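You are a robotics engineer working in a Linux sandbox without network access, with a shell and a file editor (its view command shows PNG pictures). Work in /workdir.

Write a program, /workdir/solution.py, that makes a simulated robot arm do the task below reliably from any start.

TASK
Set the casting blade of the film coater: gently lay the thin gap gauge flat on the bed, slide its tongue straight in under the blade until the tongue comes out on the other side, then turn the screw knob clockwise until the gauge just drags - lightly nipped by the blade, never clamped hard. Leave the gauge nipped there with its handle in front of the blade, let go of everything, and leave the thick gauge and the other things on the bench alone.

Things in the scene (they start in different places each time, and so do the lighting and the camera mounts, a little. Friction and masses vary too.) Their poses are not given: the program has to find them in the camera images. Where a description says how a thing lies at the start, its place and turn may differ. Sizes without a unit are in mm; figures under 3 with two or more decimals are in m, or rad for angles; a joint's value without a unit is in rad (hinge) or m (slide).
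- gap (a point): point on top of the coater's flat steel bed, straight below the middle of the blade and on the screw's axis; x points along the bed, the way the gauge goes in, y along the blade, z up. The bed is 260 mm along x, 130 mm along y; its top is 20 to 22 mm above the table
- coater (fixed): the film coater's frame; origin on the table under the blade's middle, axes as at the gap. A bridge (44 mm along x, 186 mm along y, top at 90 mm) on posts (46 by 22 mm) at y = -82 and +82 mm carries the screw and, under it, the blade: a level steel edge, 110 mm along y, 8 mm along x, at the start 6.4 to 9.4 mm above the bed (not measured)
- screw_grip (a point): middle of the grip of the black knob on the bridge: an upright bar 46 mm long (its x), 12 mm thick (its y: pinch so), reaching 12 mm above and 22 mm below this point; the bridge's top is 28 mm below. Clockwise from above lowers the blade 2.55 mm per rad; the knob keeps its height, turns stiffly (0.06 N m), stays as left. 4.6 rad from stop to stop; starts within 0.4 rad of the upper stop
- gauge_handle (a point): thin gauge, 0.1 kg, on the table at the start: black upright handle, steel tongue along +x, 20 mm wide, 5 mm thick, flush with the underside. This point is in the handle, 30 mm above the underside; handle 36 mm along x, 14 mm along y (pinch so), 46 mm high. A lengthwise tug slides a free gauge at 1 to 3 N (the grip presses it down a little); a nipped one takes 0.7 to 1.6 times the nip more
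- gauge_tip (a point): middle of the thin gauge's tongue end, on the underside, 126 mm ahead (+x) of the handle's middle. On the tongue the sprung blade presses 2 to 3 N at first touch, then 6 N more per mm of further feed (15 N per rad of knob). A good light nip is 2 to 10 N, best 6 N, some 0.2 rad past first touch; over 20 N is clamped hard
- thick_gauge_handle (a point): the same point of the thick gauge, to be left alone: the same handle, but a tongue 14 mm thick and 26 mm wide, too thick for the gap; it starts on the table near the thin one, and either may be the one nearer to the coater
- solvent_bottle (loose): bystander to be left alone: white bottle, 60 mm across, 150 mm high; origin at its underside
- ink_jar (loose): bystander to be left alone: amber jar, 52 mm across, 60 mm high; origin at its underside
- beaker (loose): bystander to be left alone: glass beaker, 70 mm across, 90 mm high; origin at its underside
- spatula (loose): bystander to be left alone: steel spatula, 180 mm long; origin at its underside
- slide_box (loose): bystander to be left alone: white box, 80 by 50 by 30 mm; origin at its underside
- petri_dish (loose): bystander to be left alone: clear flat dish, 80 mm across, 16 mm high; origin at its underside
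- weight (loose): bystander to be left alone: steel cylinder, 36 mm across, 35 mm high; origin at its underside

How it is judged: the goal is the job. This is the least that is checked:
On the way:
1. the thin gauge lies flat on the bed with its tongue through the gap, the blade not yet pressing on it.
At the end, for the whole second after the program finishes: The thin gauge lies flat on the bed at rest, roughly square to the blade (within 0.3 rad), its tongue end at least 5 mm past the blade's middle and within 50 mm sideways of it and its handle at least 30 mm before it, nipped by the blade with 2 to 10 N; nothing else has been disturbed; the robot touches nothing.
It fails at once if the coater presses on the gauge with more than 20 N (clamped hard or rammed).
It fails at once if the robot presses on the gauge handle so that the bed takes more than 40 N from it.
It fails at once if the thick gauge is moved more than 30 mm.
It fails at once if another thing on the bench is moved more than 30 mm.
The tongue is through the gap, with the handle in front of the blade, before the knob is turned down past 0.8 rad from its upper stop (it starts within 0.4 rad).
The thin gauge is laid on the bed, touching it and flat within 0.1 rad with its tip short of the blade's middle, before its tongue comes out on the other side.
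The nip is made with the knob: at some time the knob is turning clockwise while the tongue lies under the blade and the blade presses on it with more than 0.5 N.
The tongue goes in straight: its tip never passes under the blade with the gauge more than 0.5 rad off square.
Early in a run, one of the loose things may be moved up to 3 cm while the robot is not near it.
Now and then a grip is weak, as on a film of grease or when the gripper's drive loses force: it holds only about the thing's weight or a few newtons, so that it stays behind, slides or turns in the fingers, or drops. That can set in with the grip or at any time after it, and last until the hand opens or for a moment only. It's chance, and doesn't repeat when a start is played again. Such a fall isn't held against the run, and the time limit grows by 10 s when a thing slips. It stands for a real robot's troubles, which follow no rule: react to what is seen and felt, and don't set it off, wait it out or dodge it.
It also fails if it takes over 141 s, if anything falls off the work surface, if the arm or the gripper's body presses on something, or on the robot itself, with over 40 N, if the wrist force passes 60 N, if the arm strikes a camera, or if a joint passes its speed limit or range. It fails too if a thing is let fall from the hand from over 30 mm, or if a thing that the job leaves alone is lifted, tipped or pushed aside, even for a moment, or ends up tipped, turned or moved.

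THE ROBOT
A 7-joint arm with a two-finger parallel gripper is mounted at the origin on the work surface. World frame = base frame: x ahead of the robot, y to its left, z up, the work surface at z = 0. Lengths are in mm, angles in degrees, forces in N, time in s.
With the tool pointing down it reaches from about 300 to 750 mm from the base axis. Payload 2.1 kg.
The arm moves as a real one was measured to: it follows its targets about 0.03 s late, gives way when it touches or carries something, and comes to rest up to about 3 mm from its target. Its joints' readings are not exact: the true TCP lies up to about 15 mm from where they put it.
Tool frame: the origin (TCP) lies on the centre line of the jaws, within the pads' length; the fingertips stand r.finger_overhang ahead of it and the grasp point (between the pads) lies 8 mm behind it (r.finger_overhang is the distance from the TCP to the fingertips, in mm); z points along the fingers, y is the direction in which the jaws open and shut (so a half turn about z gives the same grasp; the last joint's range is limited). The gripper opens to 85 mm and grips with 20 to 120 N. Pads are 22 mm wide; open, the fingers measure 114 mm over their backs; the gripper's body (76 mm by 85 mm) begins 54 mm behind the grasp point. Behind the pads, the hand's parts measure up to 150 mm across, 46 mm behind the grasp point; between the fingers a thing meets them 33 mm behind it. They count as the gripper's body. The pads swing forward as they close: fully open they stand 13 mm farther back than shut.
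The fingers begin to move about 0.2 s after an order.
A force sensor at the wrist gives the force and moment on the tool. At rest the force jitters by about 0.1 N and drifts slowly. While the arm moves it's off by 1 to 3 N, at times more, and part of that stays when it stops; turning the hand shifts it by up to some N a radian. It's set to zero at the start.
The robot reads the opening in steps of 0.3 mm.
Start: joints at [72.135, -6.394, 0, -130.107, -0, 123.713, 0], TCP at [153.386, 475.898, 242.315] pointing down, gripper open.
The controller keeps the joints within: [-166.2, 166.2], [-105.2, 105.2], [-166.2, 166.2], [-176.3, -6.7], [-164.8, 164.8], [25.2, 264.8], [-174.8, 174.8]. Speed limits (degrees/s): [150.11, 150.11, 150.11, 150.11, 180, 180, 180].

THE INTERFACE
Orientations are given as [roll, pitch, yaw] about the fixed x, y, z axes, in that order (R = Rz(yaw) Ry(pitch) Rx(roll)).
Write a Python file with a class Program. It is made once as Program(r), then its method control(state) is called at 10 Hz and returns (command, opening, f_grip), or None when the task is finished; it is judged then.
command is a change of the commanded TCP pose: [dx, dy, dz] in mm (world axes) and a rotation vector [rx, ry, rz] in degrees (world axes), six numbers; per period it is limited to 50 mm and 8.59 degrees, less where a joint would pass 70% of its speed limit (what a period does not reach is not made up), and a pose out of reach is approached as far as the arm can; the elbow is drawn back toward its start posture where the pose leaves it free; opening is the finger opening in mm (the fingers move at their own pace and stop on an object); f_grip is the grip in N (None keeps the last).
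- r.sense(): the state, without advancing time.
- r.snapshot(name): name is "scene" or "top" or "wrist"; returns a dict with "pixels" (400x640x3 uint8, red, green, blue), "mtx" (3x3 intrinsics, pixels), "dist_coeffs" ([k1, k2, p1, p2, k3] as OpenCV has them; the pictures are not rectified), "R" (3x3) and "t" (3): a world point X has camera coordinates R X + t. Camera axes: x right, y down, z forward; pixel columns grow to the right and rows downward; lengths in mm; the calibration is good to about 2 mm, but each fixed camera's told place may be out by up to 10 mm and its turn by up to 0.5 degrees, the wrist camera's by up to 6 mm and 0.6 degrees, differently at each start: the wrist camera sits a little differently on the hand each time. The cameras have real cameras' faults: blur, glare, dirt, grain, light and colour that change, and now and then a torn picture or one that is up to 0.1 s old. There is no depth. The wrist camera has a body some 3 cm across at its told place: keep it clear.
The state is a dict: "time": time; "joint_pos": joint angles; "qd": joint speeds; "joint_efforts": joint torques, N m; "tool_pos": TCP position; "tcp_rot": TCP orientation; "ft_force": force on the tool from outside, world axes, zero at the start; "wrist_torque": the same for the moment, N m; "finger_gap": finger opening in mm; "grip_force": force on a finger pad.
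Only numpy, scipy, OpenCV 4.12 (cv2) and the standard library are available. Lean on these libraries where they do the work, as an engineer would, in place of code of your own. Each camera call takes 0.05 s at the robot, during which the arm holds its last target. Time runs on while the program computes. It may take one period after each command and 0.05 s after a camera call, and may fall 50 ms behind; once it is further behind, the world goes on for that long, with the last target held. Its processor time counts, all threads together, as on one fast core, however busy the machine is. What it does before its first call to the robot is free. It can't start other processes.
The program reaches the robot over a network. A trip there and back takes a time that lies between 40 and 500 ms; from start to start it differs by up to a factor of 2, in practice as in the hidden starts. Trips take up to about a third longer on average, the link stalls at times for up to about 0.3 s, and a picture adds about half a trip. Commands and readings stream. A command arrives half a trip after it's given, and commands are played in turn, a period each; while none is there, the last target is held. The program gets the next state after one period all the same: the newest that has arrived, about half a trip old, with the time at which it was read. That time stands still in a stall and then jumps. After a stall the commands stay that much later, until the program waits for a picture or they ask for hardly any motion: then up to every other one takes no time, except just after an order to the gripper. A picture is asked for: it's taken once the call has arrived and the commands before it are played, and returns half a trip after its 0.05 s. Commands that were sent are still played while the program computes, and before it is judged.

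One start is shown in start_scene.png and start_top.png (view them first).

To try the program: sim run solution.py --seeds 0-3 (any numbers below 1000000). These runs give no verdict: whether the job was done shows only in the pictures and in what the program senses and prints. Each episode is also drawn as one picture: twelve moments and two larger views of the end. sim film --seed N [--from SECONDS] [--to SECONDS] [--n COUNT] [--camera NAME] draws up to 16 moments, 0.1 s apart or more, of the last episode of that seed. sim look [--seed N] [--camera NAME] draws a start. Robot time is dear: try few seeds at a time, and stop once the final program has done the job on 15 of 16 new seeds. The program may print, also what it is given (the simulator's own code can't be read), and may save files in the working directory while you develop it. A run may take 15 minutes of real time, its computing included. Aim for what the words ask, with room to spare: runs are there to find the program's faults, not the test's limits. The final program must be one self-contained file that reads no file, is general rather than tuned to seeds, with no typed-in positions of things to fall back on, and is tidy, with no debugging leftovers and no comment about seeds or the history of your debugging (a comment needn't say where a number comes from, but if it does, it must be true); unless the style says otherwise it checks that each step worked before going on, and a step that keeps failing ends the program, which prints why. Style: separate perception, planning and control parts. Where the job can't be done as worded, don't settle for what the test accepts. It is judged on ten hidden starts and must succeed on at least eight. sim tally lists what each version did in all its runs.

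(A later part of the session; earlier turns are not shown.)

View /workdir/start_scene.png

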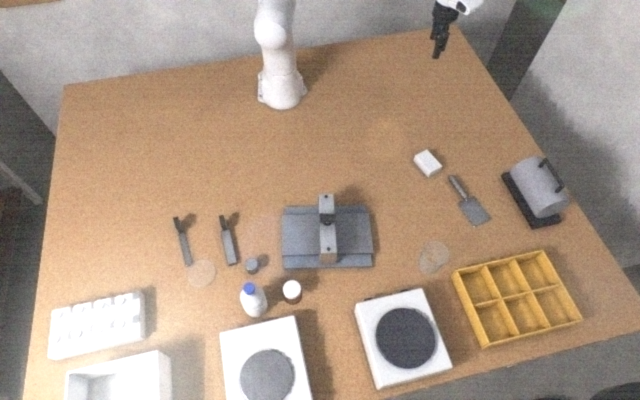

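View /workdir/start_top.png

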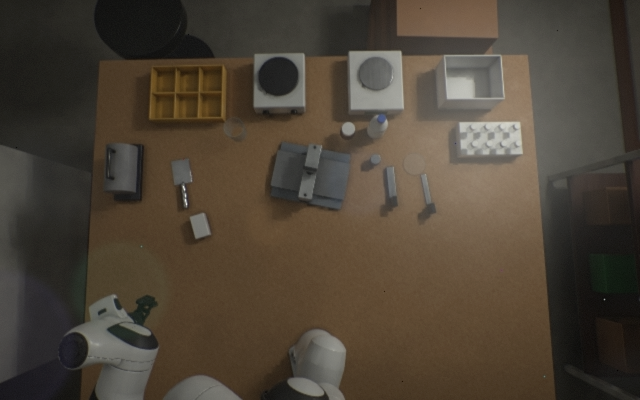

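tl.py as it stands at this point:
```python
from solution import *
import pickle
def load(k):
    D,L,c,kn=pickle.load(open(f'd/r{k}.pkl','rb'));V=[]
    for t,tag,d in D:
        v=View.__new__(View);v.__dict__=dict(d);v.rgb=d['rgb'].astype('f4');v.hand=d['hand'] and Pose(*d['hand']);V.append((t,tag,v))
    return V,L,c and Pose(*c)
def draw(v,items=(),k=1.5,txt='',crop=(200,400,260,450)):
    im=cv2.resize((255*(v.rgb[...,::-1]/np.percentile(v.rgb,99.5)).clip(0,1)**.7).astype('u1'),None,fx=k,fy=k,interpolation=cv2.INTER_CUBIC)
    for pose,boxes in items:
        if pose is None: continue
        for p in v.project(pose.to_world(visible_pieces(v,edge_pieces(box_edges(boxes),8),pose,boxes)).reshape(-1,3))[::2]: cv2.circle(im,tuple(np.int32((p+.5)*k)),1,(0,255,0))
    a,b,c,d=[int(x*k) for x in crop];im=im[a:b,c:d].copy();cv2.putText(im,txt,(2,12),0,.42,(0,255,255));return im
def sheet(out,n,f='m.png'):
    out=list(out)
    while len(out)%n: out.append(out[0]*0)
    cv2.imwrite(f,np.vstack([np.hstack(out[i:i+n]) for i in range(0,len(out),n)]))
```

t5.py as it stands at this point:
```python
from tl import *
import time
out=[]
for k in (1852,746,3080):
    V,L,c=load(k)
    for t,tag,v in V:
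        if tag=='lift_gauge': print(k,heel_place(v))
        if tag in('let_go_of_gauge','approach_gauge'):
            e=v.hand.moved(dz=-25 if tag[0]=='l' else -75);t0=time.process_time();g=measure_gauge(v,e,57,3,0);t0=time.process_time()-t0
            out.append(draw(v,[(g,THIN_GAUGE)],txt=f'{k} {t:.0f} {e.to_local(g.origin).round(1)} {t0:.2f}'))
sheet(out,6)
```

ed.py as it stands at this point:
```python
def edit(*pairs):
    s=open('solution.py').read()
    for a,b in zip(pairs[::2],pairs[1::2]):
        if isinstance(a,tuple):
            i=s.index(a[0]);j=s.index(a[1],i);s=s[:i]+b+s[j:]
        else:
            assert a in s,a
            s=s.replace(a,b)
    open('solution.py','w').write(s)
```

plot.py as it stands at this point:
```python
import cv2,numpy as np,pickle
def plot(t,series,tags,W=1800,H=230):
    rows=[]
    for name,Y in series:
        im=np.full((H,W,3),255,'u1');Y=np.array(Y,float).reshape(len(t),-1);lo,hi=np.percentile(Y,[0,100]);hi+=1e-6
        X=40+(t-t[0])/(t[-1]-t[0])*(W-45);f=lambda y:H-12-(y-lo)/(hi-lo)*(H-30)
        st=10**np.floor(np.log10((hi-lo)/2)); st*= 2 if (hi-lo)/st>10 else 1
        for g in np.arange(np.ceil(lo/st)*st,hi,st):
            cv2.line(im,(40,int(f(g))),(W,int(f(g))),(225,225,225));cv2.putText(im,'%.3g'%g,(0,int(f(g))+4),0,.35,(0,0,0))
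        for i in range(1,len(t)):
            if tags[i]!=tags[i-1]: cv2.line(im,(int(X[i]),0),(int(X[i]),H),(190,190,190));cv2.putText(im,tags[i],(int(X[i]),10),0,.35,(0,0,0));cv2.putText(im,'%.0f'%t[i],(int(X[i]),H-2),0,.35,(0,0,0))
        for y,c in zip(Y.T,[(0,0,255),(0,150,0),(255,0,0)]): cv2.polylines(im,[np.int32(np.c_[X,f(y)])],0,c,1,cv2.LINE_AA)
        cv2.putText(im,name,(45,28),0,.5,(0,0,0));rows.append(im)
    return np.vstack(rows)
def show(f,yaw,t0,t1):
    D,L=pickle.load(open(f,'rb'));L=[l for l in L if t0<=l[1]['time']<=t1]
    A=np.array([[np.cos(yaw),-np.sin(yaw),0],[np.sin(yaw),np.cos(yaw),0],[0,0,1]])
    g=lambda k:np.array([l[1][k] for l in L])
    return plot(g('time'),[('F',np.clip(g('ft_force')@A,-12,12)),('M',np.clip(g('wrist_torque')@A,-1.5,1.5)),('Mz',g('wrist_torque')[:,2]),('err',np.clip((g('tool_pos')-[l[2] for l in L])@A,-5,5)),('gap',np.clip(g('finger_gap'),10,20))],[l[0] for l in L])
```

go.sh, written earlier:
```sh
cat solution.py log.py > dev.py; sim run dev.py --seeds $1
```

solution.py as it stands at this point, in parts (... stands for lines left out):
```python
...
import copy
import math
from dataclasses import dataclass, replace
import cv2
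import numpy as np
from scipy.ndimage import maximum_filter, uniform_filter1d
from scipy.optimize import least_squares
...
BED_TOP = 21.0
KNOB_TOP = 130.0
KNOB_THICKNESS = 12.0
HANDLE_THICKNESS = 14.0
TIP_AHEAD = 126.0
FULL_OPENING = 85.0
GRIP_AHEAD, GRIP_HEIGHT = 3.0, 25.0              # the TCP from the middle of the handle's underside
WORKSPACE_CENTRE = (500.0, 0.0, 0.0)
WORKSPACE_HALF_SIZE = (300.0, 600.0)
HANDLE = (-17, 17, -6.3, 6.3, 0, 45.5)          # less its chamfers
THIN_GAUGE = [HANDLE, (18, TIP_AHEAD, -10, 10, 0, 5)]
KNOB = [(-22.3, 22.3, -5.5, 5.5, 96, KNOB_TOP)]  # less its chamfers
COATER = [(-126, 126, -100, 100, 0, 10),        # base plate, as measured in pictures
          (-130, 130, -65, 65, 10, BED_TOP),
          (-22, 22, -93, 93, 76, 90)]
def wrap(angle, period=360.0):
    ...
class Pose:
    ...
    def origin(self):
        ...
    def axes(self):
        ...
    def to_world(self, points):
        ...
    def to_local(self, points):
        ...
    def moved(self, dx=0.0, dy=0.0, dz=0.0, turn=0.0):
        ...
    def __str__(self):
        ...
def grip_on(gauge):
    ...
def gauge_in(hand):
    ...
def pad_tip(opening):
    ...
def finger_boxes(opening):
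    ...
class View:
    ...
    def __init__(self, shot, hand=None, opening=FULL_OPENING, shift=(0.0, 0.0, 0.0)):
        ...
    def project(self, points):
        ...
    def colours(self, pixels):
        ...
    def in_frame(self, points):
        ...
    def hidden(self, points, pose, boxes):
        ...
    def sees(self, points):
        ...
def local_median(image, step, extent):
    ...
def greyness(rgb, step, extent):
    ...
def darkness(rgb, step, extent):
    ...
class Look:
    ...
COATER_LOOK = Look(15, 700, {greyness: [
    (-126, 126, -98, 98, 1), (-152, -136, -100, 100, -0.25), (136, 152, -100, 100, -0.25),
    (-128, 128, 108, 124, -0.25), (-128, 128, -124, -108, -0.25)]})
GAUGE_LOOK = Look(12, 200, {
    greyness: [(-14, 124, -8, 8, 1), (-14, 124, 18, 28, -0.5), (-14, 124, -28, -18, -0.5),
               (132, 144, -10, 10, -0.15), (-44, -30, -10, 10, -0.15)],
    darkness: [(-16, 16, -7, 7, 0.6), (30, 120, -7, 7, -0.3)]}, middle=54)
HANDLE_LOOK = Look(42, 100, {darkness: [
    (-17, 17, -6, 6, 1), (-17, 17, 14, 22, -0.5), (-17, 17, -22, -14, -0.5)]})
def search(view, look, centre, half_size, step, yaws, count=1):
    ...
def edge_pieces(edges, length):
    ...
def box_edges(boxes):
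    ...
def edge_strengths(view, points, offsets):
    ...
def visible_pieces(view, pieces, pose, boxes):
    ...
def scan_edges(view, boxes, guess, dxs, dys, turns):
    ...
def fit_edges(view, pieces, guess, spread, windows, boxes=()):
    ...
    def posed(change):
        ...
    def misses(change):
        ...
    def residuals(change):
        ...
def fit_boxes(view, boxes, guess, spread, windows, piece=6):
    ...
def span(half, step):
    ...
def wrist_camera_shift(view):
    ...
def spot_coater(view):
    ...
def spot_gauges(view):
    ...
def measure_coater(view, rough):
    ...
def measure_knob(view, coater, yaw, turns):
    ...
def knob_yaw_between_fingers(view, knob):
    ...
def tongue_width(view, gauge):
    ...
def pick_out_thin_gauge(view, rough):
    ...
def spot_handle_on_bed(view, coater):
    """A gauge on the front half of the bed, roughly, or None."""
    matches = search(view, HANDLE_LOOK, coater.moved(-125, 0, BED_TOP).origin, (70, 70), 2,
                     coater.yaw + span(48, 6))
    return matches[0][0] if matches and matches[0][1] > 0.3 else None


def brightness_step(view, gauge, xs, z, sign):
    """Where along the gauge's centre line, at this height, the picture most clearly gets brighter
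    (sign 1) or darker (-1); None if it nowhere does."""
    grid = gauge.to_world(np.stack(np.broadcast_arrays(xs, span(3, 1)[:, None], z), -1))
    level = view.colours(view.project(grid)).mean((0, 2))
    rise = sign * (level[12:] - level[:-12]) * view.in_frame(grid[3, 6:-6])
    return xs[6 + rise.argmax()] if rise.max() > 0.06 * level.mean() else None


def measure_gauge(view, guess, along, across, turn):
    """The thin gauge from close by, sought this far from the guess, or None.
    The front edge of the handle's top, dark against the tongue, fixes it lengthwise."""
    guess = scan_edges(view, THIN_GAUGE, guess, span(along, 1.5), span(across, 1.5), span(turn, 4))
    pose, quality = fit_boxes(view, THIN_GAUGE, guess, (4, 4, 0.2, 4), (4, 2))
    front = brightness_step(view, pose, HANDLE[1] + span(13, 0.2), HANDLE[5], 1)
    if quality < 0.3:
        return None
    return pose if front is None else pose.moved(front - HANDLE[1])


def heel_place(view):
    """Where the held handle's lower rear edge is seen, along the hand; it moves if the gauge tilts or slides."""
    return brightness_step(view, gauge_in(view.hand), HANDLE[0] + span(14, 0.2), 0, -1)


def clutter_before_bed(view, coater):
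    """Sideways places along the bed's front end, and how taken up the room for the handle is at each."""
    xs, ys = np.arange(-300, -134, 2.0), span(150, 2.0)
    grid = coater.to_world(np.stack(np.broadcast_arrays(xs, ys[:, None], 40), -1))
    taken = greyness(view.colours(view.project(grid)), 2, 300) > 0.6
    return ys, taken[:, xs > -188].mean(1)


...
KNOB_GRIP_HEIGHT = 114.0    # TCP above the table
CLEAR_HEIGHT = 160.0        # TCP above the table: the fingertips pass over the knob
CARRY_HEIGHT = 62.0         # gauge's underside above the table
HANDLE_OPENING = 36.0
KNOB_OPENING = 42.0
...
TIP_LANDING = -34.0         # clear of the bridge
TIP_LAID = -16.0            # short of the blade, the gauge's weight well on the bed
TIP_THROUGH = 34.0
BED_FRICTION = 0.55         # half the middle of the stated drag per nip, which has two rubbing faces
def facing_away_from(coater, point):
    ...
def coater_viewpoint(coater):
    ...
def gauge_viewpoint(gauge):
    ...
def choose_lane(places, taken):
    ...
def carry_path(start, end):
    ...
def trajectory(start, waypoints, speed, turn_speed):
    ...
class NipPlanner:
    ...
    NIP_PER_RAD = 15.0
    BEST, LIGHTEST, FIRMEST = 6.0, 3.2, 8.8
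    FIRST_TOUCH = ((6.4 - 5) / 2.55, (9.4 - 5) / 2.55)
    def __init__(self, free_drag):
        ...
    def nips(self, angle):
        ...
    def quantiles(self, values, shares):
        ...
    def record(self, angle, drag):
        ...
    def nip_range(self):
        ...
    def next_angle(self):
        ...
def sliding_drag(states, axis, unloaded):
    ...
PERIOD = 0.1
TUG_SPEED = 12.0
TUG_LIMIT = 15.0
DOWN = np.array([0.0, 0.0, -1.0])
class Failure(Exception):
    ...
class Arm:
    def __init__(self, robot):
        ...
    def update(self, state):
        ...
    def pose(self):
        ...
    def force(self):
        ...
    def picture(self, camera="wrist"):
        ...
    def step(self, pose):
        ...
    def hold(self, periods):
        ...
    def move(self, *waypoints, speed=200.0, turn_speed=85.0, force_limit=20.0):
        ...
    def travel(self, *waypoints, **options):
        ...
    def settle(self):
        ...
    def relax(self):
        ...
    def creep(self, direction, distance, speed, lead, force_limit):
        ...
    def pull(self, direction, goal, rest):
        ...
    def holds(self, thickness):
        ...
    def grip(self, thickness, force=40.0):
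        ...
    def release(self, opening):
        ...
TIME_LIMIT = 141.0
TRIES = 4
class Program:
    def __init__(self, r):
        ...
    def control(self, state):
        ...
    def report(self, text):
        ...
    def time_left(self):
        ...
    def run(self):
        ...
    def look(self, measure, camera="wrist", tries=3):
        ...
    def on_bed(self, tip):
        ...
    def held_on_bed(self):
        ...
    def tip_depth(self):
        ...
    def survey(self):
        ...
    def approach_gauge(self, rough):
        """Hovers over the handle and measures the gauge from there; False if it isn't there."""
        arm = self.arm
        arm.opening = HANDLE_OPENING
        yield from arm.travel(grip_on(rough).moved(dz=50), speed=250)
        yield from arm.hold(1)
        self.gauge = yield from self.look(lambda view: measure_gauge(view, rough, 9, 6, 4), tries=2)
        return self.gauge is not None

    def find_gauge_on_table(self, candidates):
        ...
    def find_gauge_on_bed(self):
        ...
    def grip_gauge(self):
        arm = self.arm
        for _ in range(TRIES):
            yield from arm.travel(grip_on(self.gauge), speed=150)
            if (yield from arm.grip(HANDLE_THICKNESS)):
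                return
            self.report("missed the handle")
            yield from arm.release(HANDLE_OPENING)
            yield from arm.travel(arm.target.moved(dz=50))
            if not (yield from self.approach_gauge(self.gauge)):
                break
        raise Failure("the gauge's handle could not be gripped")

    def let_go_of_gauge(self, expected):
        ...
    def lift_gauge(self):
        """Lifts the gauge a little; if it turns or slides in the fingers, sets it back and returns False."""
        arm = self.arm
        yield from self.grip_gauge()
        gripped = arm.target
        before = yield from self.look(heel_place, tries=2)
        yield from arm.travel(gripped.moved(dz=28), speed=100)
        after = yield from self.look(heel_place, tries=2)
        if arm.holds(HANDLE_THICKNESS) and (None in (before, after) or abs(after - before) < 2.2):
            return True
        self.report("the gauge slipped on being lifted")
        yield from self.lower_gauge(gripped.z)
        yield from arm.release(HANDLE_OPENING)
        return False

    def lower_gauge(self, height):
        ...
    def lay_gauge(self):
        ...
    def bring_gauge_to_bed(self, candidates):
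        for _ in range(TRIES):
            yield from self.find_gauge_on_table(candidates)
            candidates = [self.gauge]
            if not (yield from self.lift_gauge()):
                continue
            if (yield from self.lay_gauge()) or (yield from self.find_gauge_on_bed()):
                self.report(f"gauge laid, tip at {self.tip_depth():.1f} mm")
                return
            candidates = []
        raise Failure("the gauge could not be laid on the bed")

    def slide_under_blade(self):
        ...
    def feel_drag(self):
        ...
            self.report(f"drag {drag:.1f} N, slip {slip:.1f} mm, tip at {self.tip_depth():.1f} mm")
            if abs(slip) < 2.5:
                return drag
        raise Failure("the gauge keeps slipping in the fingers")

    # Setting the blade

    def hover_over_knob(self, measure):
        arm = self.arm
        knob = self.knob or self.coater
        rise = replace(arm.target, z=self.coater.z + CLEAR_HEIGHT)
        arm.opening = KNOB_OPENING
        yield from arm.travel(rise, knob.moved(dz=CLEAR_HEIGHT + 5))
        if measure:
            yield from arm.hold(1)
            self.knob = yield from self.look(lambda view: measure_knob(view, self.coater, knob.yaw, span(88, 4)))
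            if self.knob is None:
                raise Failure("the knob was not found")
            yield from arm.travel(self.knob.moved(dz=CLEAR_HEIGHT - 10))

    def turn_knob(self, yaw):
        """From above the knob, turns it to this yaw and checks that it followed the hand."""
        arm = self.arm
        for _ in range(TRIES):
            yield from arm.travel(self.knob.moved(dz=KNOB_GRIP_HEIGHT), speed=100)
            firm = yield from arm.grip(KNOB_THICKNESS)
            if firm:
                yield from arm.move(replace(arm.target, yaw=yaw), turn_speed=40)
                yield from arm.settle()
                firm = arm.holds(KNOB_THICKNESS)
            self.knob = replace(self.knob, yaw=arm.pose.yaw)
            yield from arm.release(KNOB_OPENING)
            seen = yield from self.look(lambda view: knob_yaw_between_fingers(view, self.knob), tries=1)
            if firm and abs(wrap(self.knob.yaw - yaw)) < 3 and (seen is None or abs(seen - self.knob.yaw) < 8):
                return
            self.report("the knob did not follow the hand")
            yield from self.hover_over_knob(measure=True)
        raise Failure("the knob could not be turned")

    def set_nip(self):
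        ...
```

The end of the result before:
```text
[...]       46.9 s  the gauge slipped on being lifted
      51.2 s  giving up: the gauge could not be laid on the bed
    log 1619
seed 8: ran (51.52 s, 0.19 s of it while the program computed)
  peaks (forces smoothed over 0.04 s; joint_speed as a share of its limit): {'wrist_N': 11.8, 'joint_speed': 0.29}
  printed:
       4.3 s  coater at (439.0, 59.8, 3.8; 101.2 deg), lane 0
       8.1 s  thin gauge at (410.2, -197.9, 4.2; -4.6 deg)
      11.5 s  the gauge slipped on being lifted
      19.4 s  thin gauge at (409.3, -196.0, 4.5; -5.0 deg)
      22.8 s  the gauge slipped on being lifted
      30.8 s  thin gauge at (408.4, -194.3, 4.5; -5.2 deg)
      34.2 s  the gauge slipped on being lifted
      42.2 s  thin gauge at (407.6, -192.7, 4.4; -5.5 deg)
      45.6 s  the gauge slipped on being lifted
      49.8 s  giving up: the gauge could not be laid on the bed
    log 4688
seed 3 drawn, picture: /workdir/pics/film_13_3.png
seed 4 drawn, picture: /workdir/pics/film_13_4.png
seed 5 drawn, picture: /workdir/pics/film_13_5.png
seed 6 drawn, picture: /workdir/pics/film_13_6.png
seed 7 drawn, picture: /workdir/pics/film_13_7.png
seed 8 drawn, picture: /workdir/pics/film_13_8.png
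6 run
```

```bash
cd /workdir; cat > t5.py <<'E'
from tl import *
out=[]
for k in (1317,756,1174,3565,1619,4688):
    V,L,c=load(k)
    for t,tag,v in [x for x in V if x[1]=='lift_gauge'][:4]:
        out.append(draw(v,txt=f'{k} {t:.0f} {heel_place(v):.1f} z{v.hand.z:.0f}'))
sheet(out,6)
E
python3 t5.py
```

View /workdir/m.png

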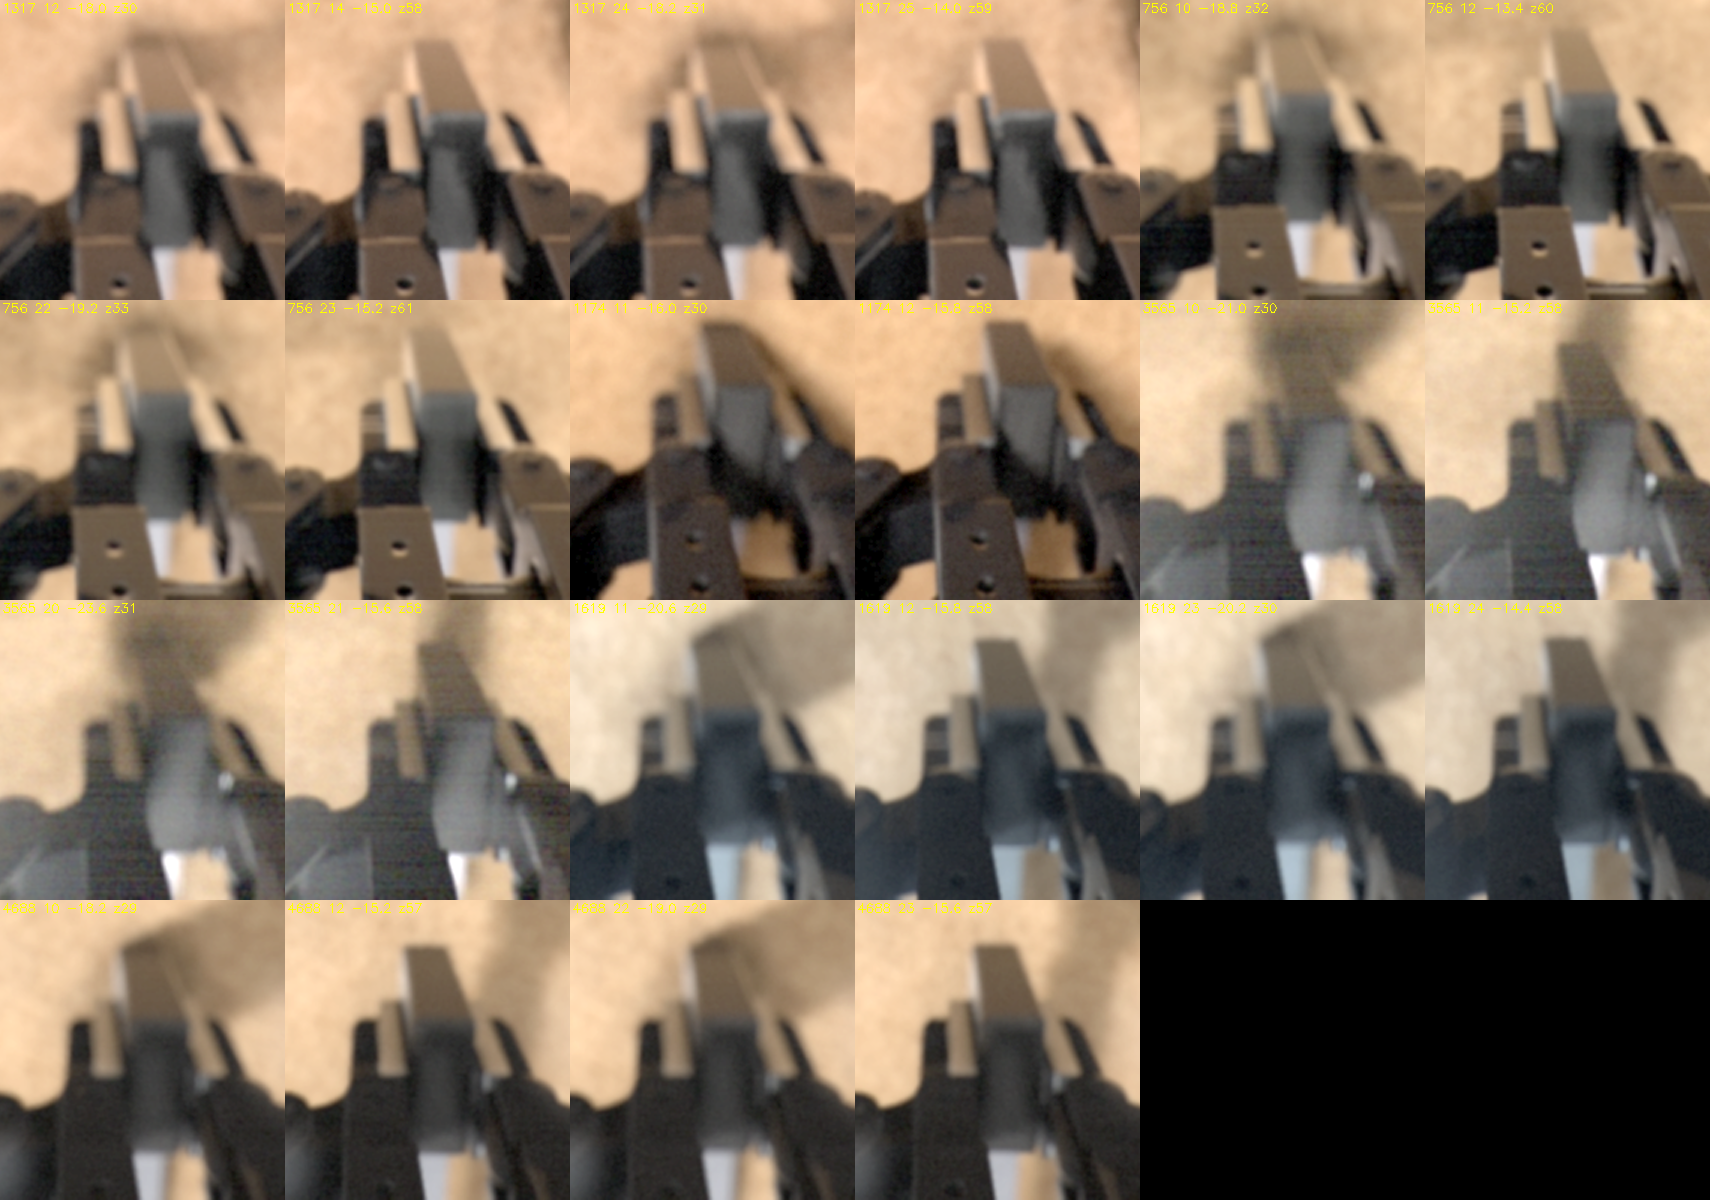

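```bash
cd /workdir; python3 - <<'E'
from ed import edit
edit(("def brightness_step(","def measure_gauge("),'''def step_on_handle(view, gauge, xs, mix):
    """Where along the centre line of the handle's top this mix of red, green and blue
    rises most steeply; None if it nowhere clearly does."""
    grid = gauge.to_world(np.stack(np.broadcast_arrays(xs, span(3, 1)[:, None], HANDLE[5]), -1))
    rgb = view.colours(view.project(grid)).mean(0)
    rise = (rgb[12:] - rgb[:-12]) @ mix * view.in_frame(grid[3, 6:-6])
    return xs[6 + rise.argmax()] if rise.max() > 0.06 * rgb.mean() else None


''',
"brightness_step(view, pose, HANDLE[1] + span(13, 0.2), HANDLE[5], 1)","step_on_handle(view, pose, HANDLE[1] + span(13, 0.2), np.ones(3) / 3)",
("def heel_place","def clutter_before"),'''def crease_place(view):
    """Where the held handle's rear face, which mirrors the warm table, meets its grey top.
    It moves along the hand if the gauge tilts or slides."""
    return step_on_handle(view, gauge_in(view.hand), HANDLE[0] + span(16, 0.2), np.array([-1, 0, 1]))


''',
"heel_place","crease_place",
"(None in (before, after) or abs(after - before) < 2.2)","(before is None or after is not None and abs(after - before) < 2.5)",
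"        for _ in range(TRIES):\n            yield from self.find_gauge_on_table(candidates)\n            candidates = [self.gauge]\n            if not (yield from self.lift_gauge()):\n                continue\n",
"""        yield from self.find_gauge_on_table(candidates)
        for _ in range(TRIES):
            if not (yield from self.lift_gauge()):
                set_back = self.gauge
                if not (yield from self.approach_gauge(set_back)):
                    yield from self.find_gauge_on_table([set_back])
                continue
""",
"            candidates = []\n","            yield from self.find_gauge_on_table([])\n",
"""        self.gauge = yield from self.look(lambda view: measure_gauge(view, rough, 9, 6, 4), tries=2)
        return self.gauge is not None""","""        seen = yield from self.look(lambda view: measure_gauge(view, rough, 9, 6, 4), tries=2)
        self.gauge = seen or rough
        return seen is not None""",
"""                set_back = self.gauge
                if not (yield from self.approach_gauge(set_back)):
                    yield from self.find_gauge_on_table([set_back])""","""                if not (yield from self.approach_gauge(self.gauge)):
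                    yield from self.find_gauge_on_table([self.gauge])""")
E
cat > t5.py <<'E'
from tl import *
for k in (1852,746,3080,1317,756,1174,3565,1619,4688):
    V,L,c=load(k)
    print(k,[crease_place(x[2]) and round(float(crease_place(x[2])),1) for x in V if x[1]=='lift_gauge'])
E
python3 t5.py
```

```text
1852 [-14.4, -14.2]
746 [-30.8, -31.8]
3080 [-12.8, -12.6]
1317 [-18.0, -17.2, -18.4, -16.4, -19.0, -18.2, -18.4, -17.2]
756 [-17.8, -16.2, -18.0, -17.4, -17.8, -17.4, -17.8, -17.4]
1174 [-31.8, -31.8]
3565 [-18.4, -17.4, -19.0, -17.6, -19.4, -17.4, -18.6, -17.8]
1619 [-18.4, -18.4, -19.0, -17.4, -18.6, -17.8, -18.8, -17.4]
4688 [-18.2, -17.6, -18.8, -18.2, -18.6, -17.2, -18.6, -17.2]
```

```bash
cd /workdir; python3 - <<'E'
from ed import edit
edit("HANDLE[0] + span(16, 0.2), np.array","np.arange(-26, 2, 0.2), np.array","abs(after - before) < 2.5","abs(after - before) < 3.2","gripped.moved(dz=28)","gripped.moved(dz=30)")
E
python3 t5.py;  sh go.sh 6-11
```

```text
1852 [-14.4, -14.2]
746 [-13.8, -16.4]
3080 [-12.8, -12.6]
1317 [-18.0, -17.2, -18.4, -16.4, -19.0, -18.2, -18.4, -17.2]
756 [-17.8, -16.2, -18.0, -17.4, -17.8, -17.4, -17.8, -17.4]
1174 [-18.4, -18.0]
3565 [-18.4, -17.4, -19.0, -17.6, -19.4, -17.4, -18.6, -17.8]
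1619 [-18.4, -18.4, -19.0, -17.4, -18.6, -17.8, -18.8, -17.4]
4688 [-18.2, -17.6, -18.8, -18.2, -18.6, -17.2, -18.6, -17.2]
seed 6: ran (63.37 s, 0.19 s of it while the program computed)
  peaks (forces smoothed over 0.04 s; joint_speed as a share of its limit): {'wrist_N': 10.1, 'joint_speed': 0.55}
  printed:
       3.9 s  coater at (520.5, 14.1, 5.3; 86.2 deg), lane 0
       7.7 s  thin gauge at (417.2, -333.3, 5.7; 336.1 deg)
      21.4 s  gauge laid, tip at -15.7 mm
      27.5 s  tip at 33.5 mm
      32.4 s  drag 0.8 N, slip -0.2 mm, tip at 39.9 mm
      39.4 s  knob turned to 0.97 rad
      47.2 s  drag 4.5 N, slip -0.1 mm, tip at 31.9 mm
      47.2 s  nip likely 2.4 to 6.8 N
      52.5 s  knob turned to 1.09 rad
      60.4 s  drag 6.2 N, slip 0.2 mm, tip at 39.3 mm
      60.4 s  nip likely 4.2 to 8.2 N
    log 3565
seed 7: ran (87.08 s, 0.28 s of it while the program computed)
  peaks (forces smoothed over 0.04 s; joint_speed as a share of its limit): {'wrist_N': 9.27, 'joint_speed': 0.55}
  printed:
       4.4 s  coater at (551.7, 29.6, 4.5; 80.8 deg), lane 0
       8.3 s  thin gauge at (466.6, -242.4, 5.0; 345.9 deg)
      22.9 s  gauge laid, tip at -16.8 mm
      30.7 s  tip at 33.6 mm
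      36.5 s  drag 1.0 N, slip -0.0 mm, tip at 42.6 mm
      44.6 s  knob turned to 0.97 rad
      52.5 s  drag 1.0 N, slip 0.1 mm, tip at 34.5 mm
      52.5 s  nip likely 0.0 to 0.0 N
      59.0 s  knob turned to 1.41 rad
      67.8 s  drag 3.5 N, slip 0.1 mm, tip at 26.7 mm
      67.8 s  nip likely 2.1 to 5.5 N
      74.1 s  knob turned to 1.59 rad
      83.9 s  drag 7.9 N, slip -0.2 mm, tip at 34.4 mm
      83.9 s  nip likely 4.9 to 8.7 N
    log 1619
seed 8: ran (74.61 s, 0.46 s of it while the program computed)
  peaks (forces smoothed over 0.04 s; joint_speed as a share of its limit): {'wrist_N': 9.14, 'joint_speed': 0.54}
  printed:
       4.3 s  coater at (439.0, 59.8, 3.8; 101.2 deg), lane 0
       8.1 s  thin gauge at (410.4, -198.0, 4.2; -4.5 deg)
      21.4 s  gauge laid, tip at -15.8 mm
      28.6 s  tip at 33.7 mm
      34.2 s  drag 0.8 N, slip -0.2 mm, tip at 41.3 mm
      42.2 s  knob turned to 0.97 rad
      49.7 s  drag 0.4 N, slip 8.0 mm, tip at 41.2 mm
      55.3 s  drag 0.7 N, slip 0.6 mm, tip at 33.4 mm
      55.3 s  nip likely 0.0 to 0.0 N
      62.9 s  knob turned to 1.42 rad
      71.5 s  drag 6.0 N, slip -0.0 mm, tip at 41.4 mm
      71.5 s  nip likely 3.0 to 8.3 N
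    log 4688
seed 9: ran (78.73 s, 0.27 s of it while the program computed)
  peaks (forces smoothed over 0.04 s; joint_speed as a share of its limit): {'wrist_N': 21.48, 'joint_speed': 0.54}
  printed:
       3.9 s  coater at (545.2, 141.1, 5.2; 101.0 deg), lane 0
       8.2 s  thin gauge at (471.1, -330.6, 5.6; 335.6 deg)
      11.6 s  the gauge slipped on being lifted
      30.2 s  gauge laid, tip at -14.9 mm
      36.8 s  tip at 16.3 mm
      41.5 s  tip at 32.2 mm
      46.8 s  drag 0.9 N, slip 0.2 mm, tip at 39.4 mm
      54.2 s  knob turned to 0.97 rad
      61.8 s  drag 3.0 N, slip -0.1 mm, tip at 31.2 mm
      61.8 s  nip likely 0.0 to 5.2 N
      67.5 s  knob turned to 1.17 rad
      75.9 s  drag 7.0 N, slip 0.1 mm, tip at 38.2 mm
      75.9 s  nip likely 5.1 to 8.3 N
    log 62
seed 10: ran (72.42 s, 0.5 s of it while the program computed)
  peaks (forces smoothed over 0.04 s; joint_speed as a share of its limit): {'wrist_N': 14.22, 'joint_speed': 0.53}
  printed:
       4.6 s  coater at (521.3, -47.4, 4.9; 77.7 deg), lane 10
       8.6 s  thin gauge at (466.3, -355.8, 4.9; -1.0 deg)
      23.3 s  gauge laid, tip at -16.6 mm
      31.5 s  tip at 32.4 mm
      37.6 s  drag 0.9 N, slip 0.3 mm, tip at 41.7 mm
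      45.5 s  knob turned to 0.97 rad
      54.0 s  drag 3.3 N, slip 0.2 mm, tip at 32.7 mm
      54.0 s  nip likely 2.1 to 5.4 N
      60.1 s  knob turned to 1.15 rad
      69.4 s  drag 7.3 N, slip -0.1 mm, tip at 41.4 mm
      69.4 s  nip likely 4.9 to 8.4 N
    log 3810
seed 11: ran (65.08 s, 0.13 s of it while the program computed)
  peaks (forces smoothed over 0.04 s; joint_speed as a share of its limit): {'wrist_N': 8.04, 'joint_speed': 0.51}
  printed:
       3.5 s  coater at (563.7, 194.6, 7.6; 73.0 deg), lane 0
       8.0 s  thin gauge at (474.9, -359.8, 7.7; 19.0 deg)
      21.8 s  gauge laid, tip at -18.6 mm
      28.2 s  tip at 34.0 mm
      33.1 s  drag 0.8 N, slip 0.3 mm, tip at 27.4 mm
      40.6 s  knob turned to 0.97 rad
      47.9 s  drag 0.9 N, slip -0.2 mm, tip at 33.7 mm
      47.9 s  nip likely 0.0 to 0.0 N
      53.9 s  knob turned to 1.41 rad
      62.1 s  drag 6.0 N, slip -0.2 mm, tip at 40.7 mm
      62.1 s  nip likely 3.0 to 8.3 N
    log 166
seed 6 drawn, picture: /workdir/pics/film_19_6.png
seed 7 drawn, picture: /workdir/pics/film_19_7.png
seed 8 drawn, picture: /workdir/pics/film_19_8.png
seed 9 drawn, picture: /workdir/pics/film_19_9.png
seed 10 drawn, picture: /workdir/pics/film_19_10.png
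seed 11 drawn, picture: /workdir/pics/film_19_11.png
6 run
```

```bash
cd /workdir; cat > t6.py <<'E'
from tl import *
from plot import plot
import sys
V,L,c=load(sys.argv[1]);L=[l for l in L if float(sys.argv[2])<l[1]['time']<float(sys.argv[3])];A=c.axes
g=lambda k:np.array([l[1][k] for l in L])
cv2.imwrite('m.png',plot(g('time'),[('F',g('ft_force')@A),('err',np.clip((g('tool_pos')-[l[2] for l in L])@A,-8,8)),('z',np.clip(g('tool_pos')[:,2],25,90)),('gap',np.clip(g('finger_gap'),10,20)),('grip',g('grip_force'))],[l[0][:5] for l in L],H=190))
E
python3 t6.py 62 8 48; sim film --seed 9 --from 9 --to 17 --n 8 --camera wrist
```

View /workdir/m.png

View /workdir/pics/film_19_9.png

```text
picture: /workdir/pics/part_0_9.png
```

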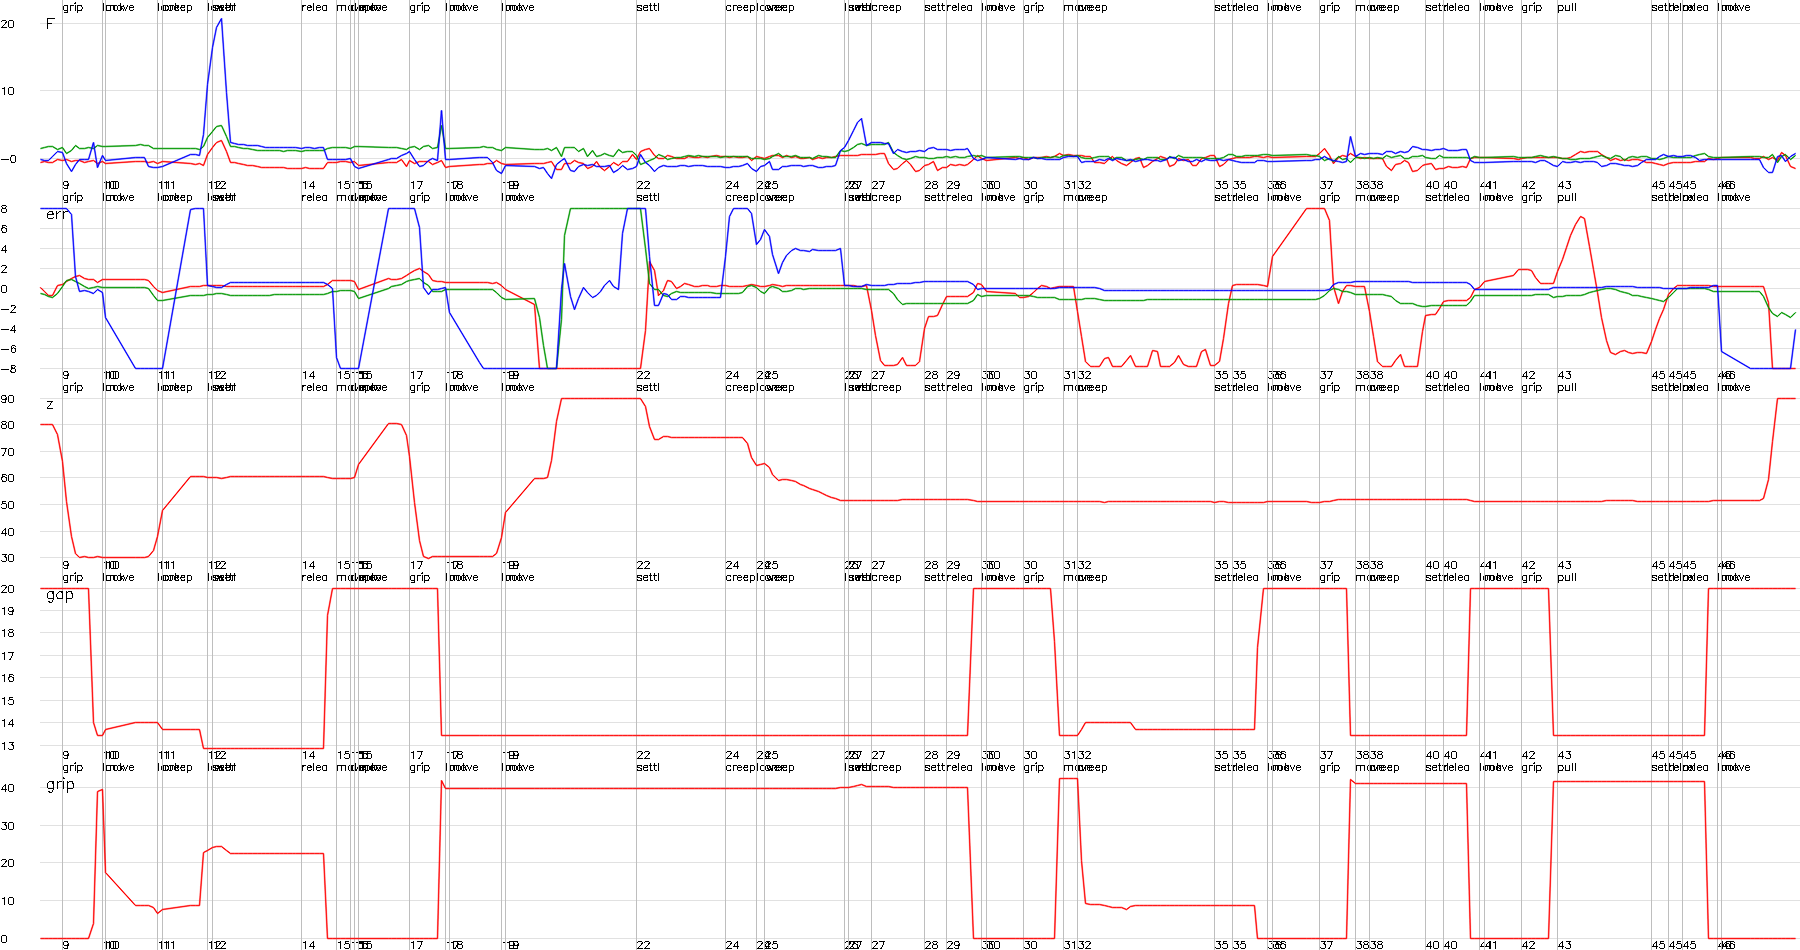

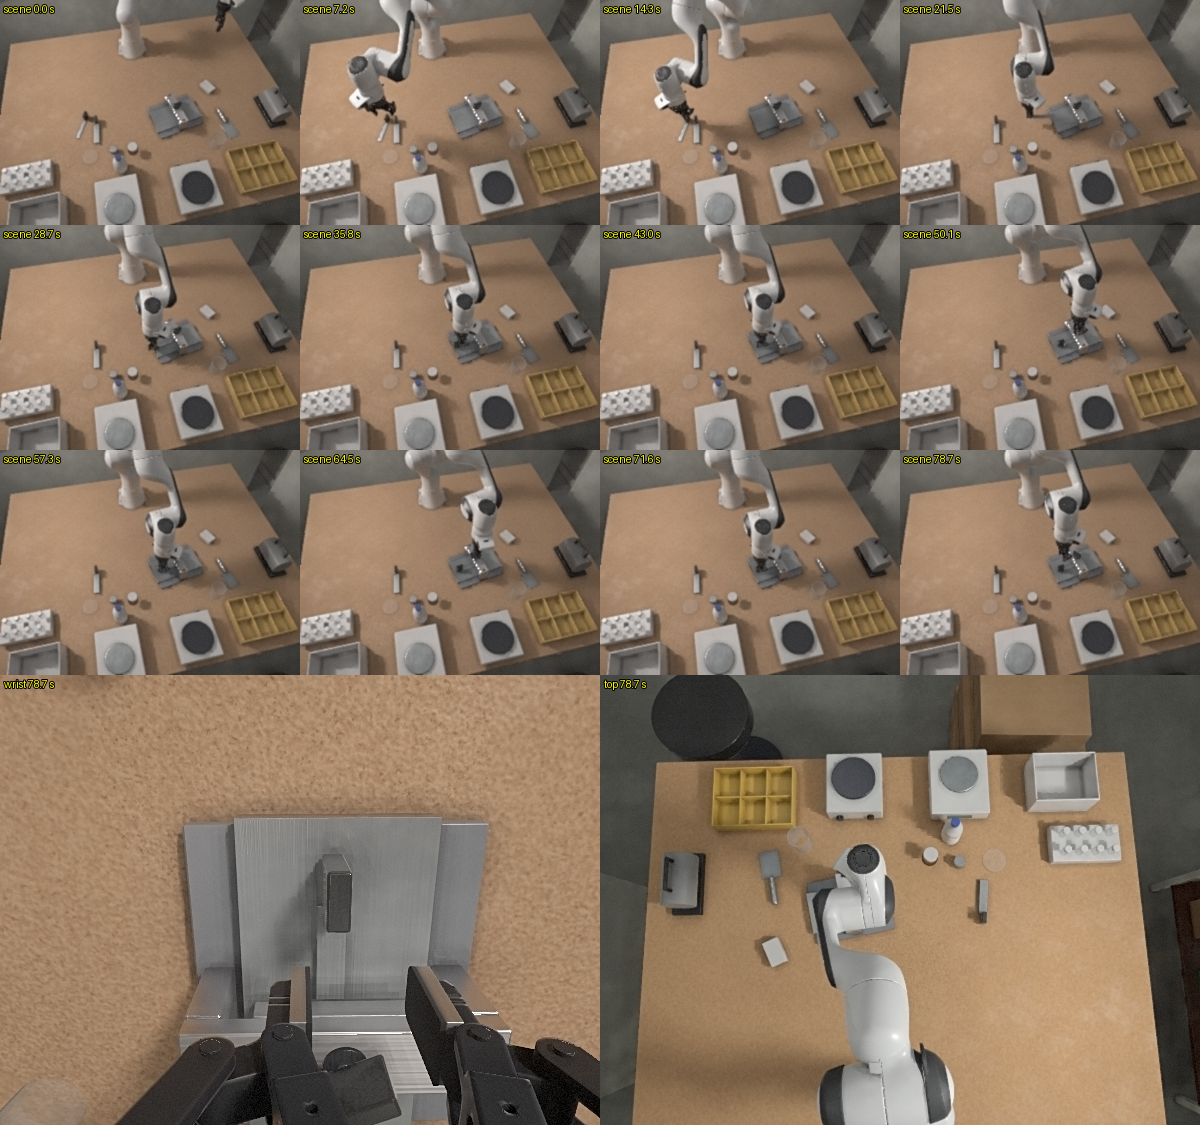

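```bash
cd /workdir; cat > t7.py <<'E'
from tl import *
import sys,itertools
out=[]
for k in sys.argv[1:]:
    V,L,c=load(k)
    F=np.array([np.linalg.norm(l[1]['ft_force']) for l in L]);pk=[i for i in range(len(F)) if F[i]>7 and F[i]==F[max(0,i-15):i+15].max()]
    print(k,[(round(L[i][1]['time'],1),L[i][0],L[i][1]['ft_force'].round(0).tolist()) for i in pk])
    print('   settles',[len(list(g)) for t,g in itertools.groupby(l[0] for l in L) if t=='settle'])
    for t,tag,v in V:
        if tag=='turn_knob':
            kn=v.hand.moved(dz=-114);y=knob_yaw_between_fingers(v,kn);print('   knob',y and round(y-kn.yaw,1))
            out.append(draw(v,[(replace(kn,yaw=y or 0),KNOB)],txt=f'{k}'))
        if tag=='hover_over_knob':
            kn=measure_knob(v,c,c.yaw,span(88,4));print('   first',kn and (c.to_local(kn.origin).round(1),round(kn.yaw-c.yaw,1)))
            out.append(draw(v,[(kn,KNOB)],txt=f'{k}',crop=(160,360,260,450)))
sheet(out,7)
E
python3 t7.py 3565 1619 4688 62 3810 166
```

View /workdir/m.png

```text
3565 [(18.1, 'settle', [-3.0, 1.0, 7.0]), (35.9, 'grip', [2.0, -2.0, -13.0])]
   settles [20, 4, 5, 4, 4, 4, 4, 4, 4, 6]
   first (array([1.9, 3.8, 0. ]), np.float64(-12.4))
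   knob 0.0
   knob 0.4
1619 [(80.6, 'pull', [-2.0, -9.0, 2.0])]
   settles [20, 4, 6, 5, 5, 5, 5, 5, 5, 5, 5, 7]
   first (array([2. , 4.6, 0.1]), np.float64(-15.0))
   knob 0.3
   knob 3.8
   knob 2.8
4688 [(2.7, 'move', [-5.0, 6.0, -1.0]), (17.6, 'settle', [-2.0, 0.0, 9.0]), (58.5, 'grip', [8.0, -12.0, -5.0])]
   settles [5, 5, 6, 4, 5, 6, 5, 5, 17, 5, 5]
   first (array([ 1.5,  4.3, -0.7]), np.float64(-1.8))
   knob 0.2
   knob -0.1
62 [(12.4, 'settle', [-5.0, 2.0, 21.0]), (17.3, 'grip', [-5.0, -1.0, 7.0]), (73.1, 'pull', [-0.0, -8.0, 1.0])]
   settles [20, 20, 5, 5, 4, 4, 4, 5, 4, 5, 4, 4]
   first (array([ 1.6,  1.8, -0.1]), np.float64(-0.2))
   knob 0.1
   knob 0.5
3810 [(16.7, 'creep', [-2.0, -5.0, 6.0]), (19.4, 'settle', [-4.0, -4.0, 13.0]), (66.1, 'pull', [-3.0, -8.0, 2.0])]
   settles [20, 7, 4, 4, 5, 5, 6, 5, 5, 5]
   first (array([ 2.6,  3.4, -0.5]), np.float64(-7.9))
   knob 0.4
   knob 1.3
166 [(18.8, 'settle', [-3.0, -1.0, 8.0]), (37.0, 'grip', [-5.0, 4.0, 5.0]), (51.1, 'grip', [-3.0, 0.0, 9.0])]
   settles [20, 4, 4, 5, 4, 4, 5, 4, 4, 6]
   first (array([-0.7,  3.9, -2.4]), np.float64(-18.1))
   knob -0.1
   knob -0.1
```

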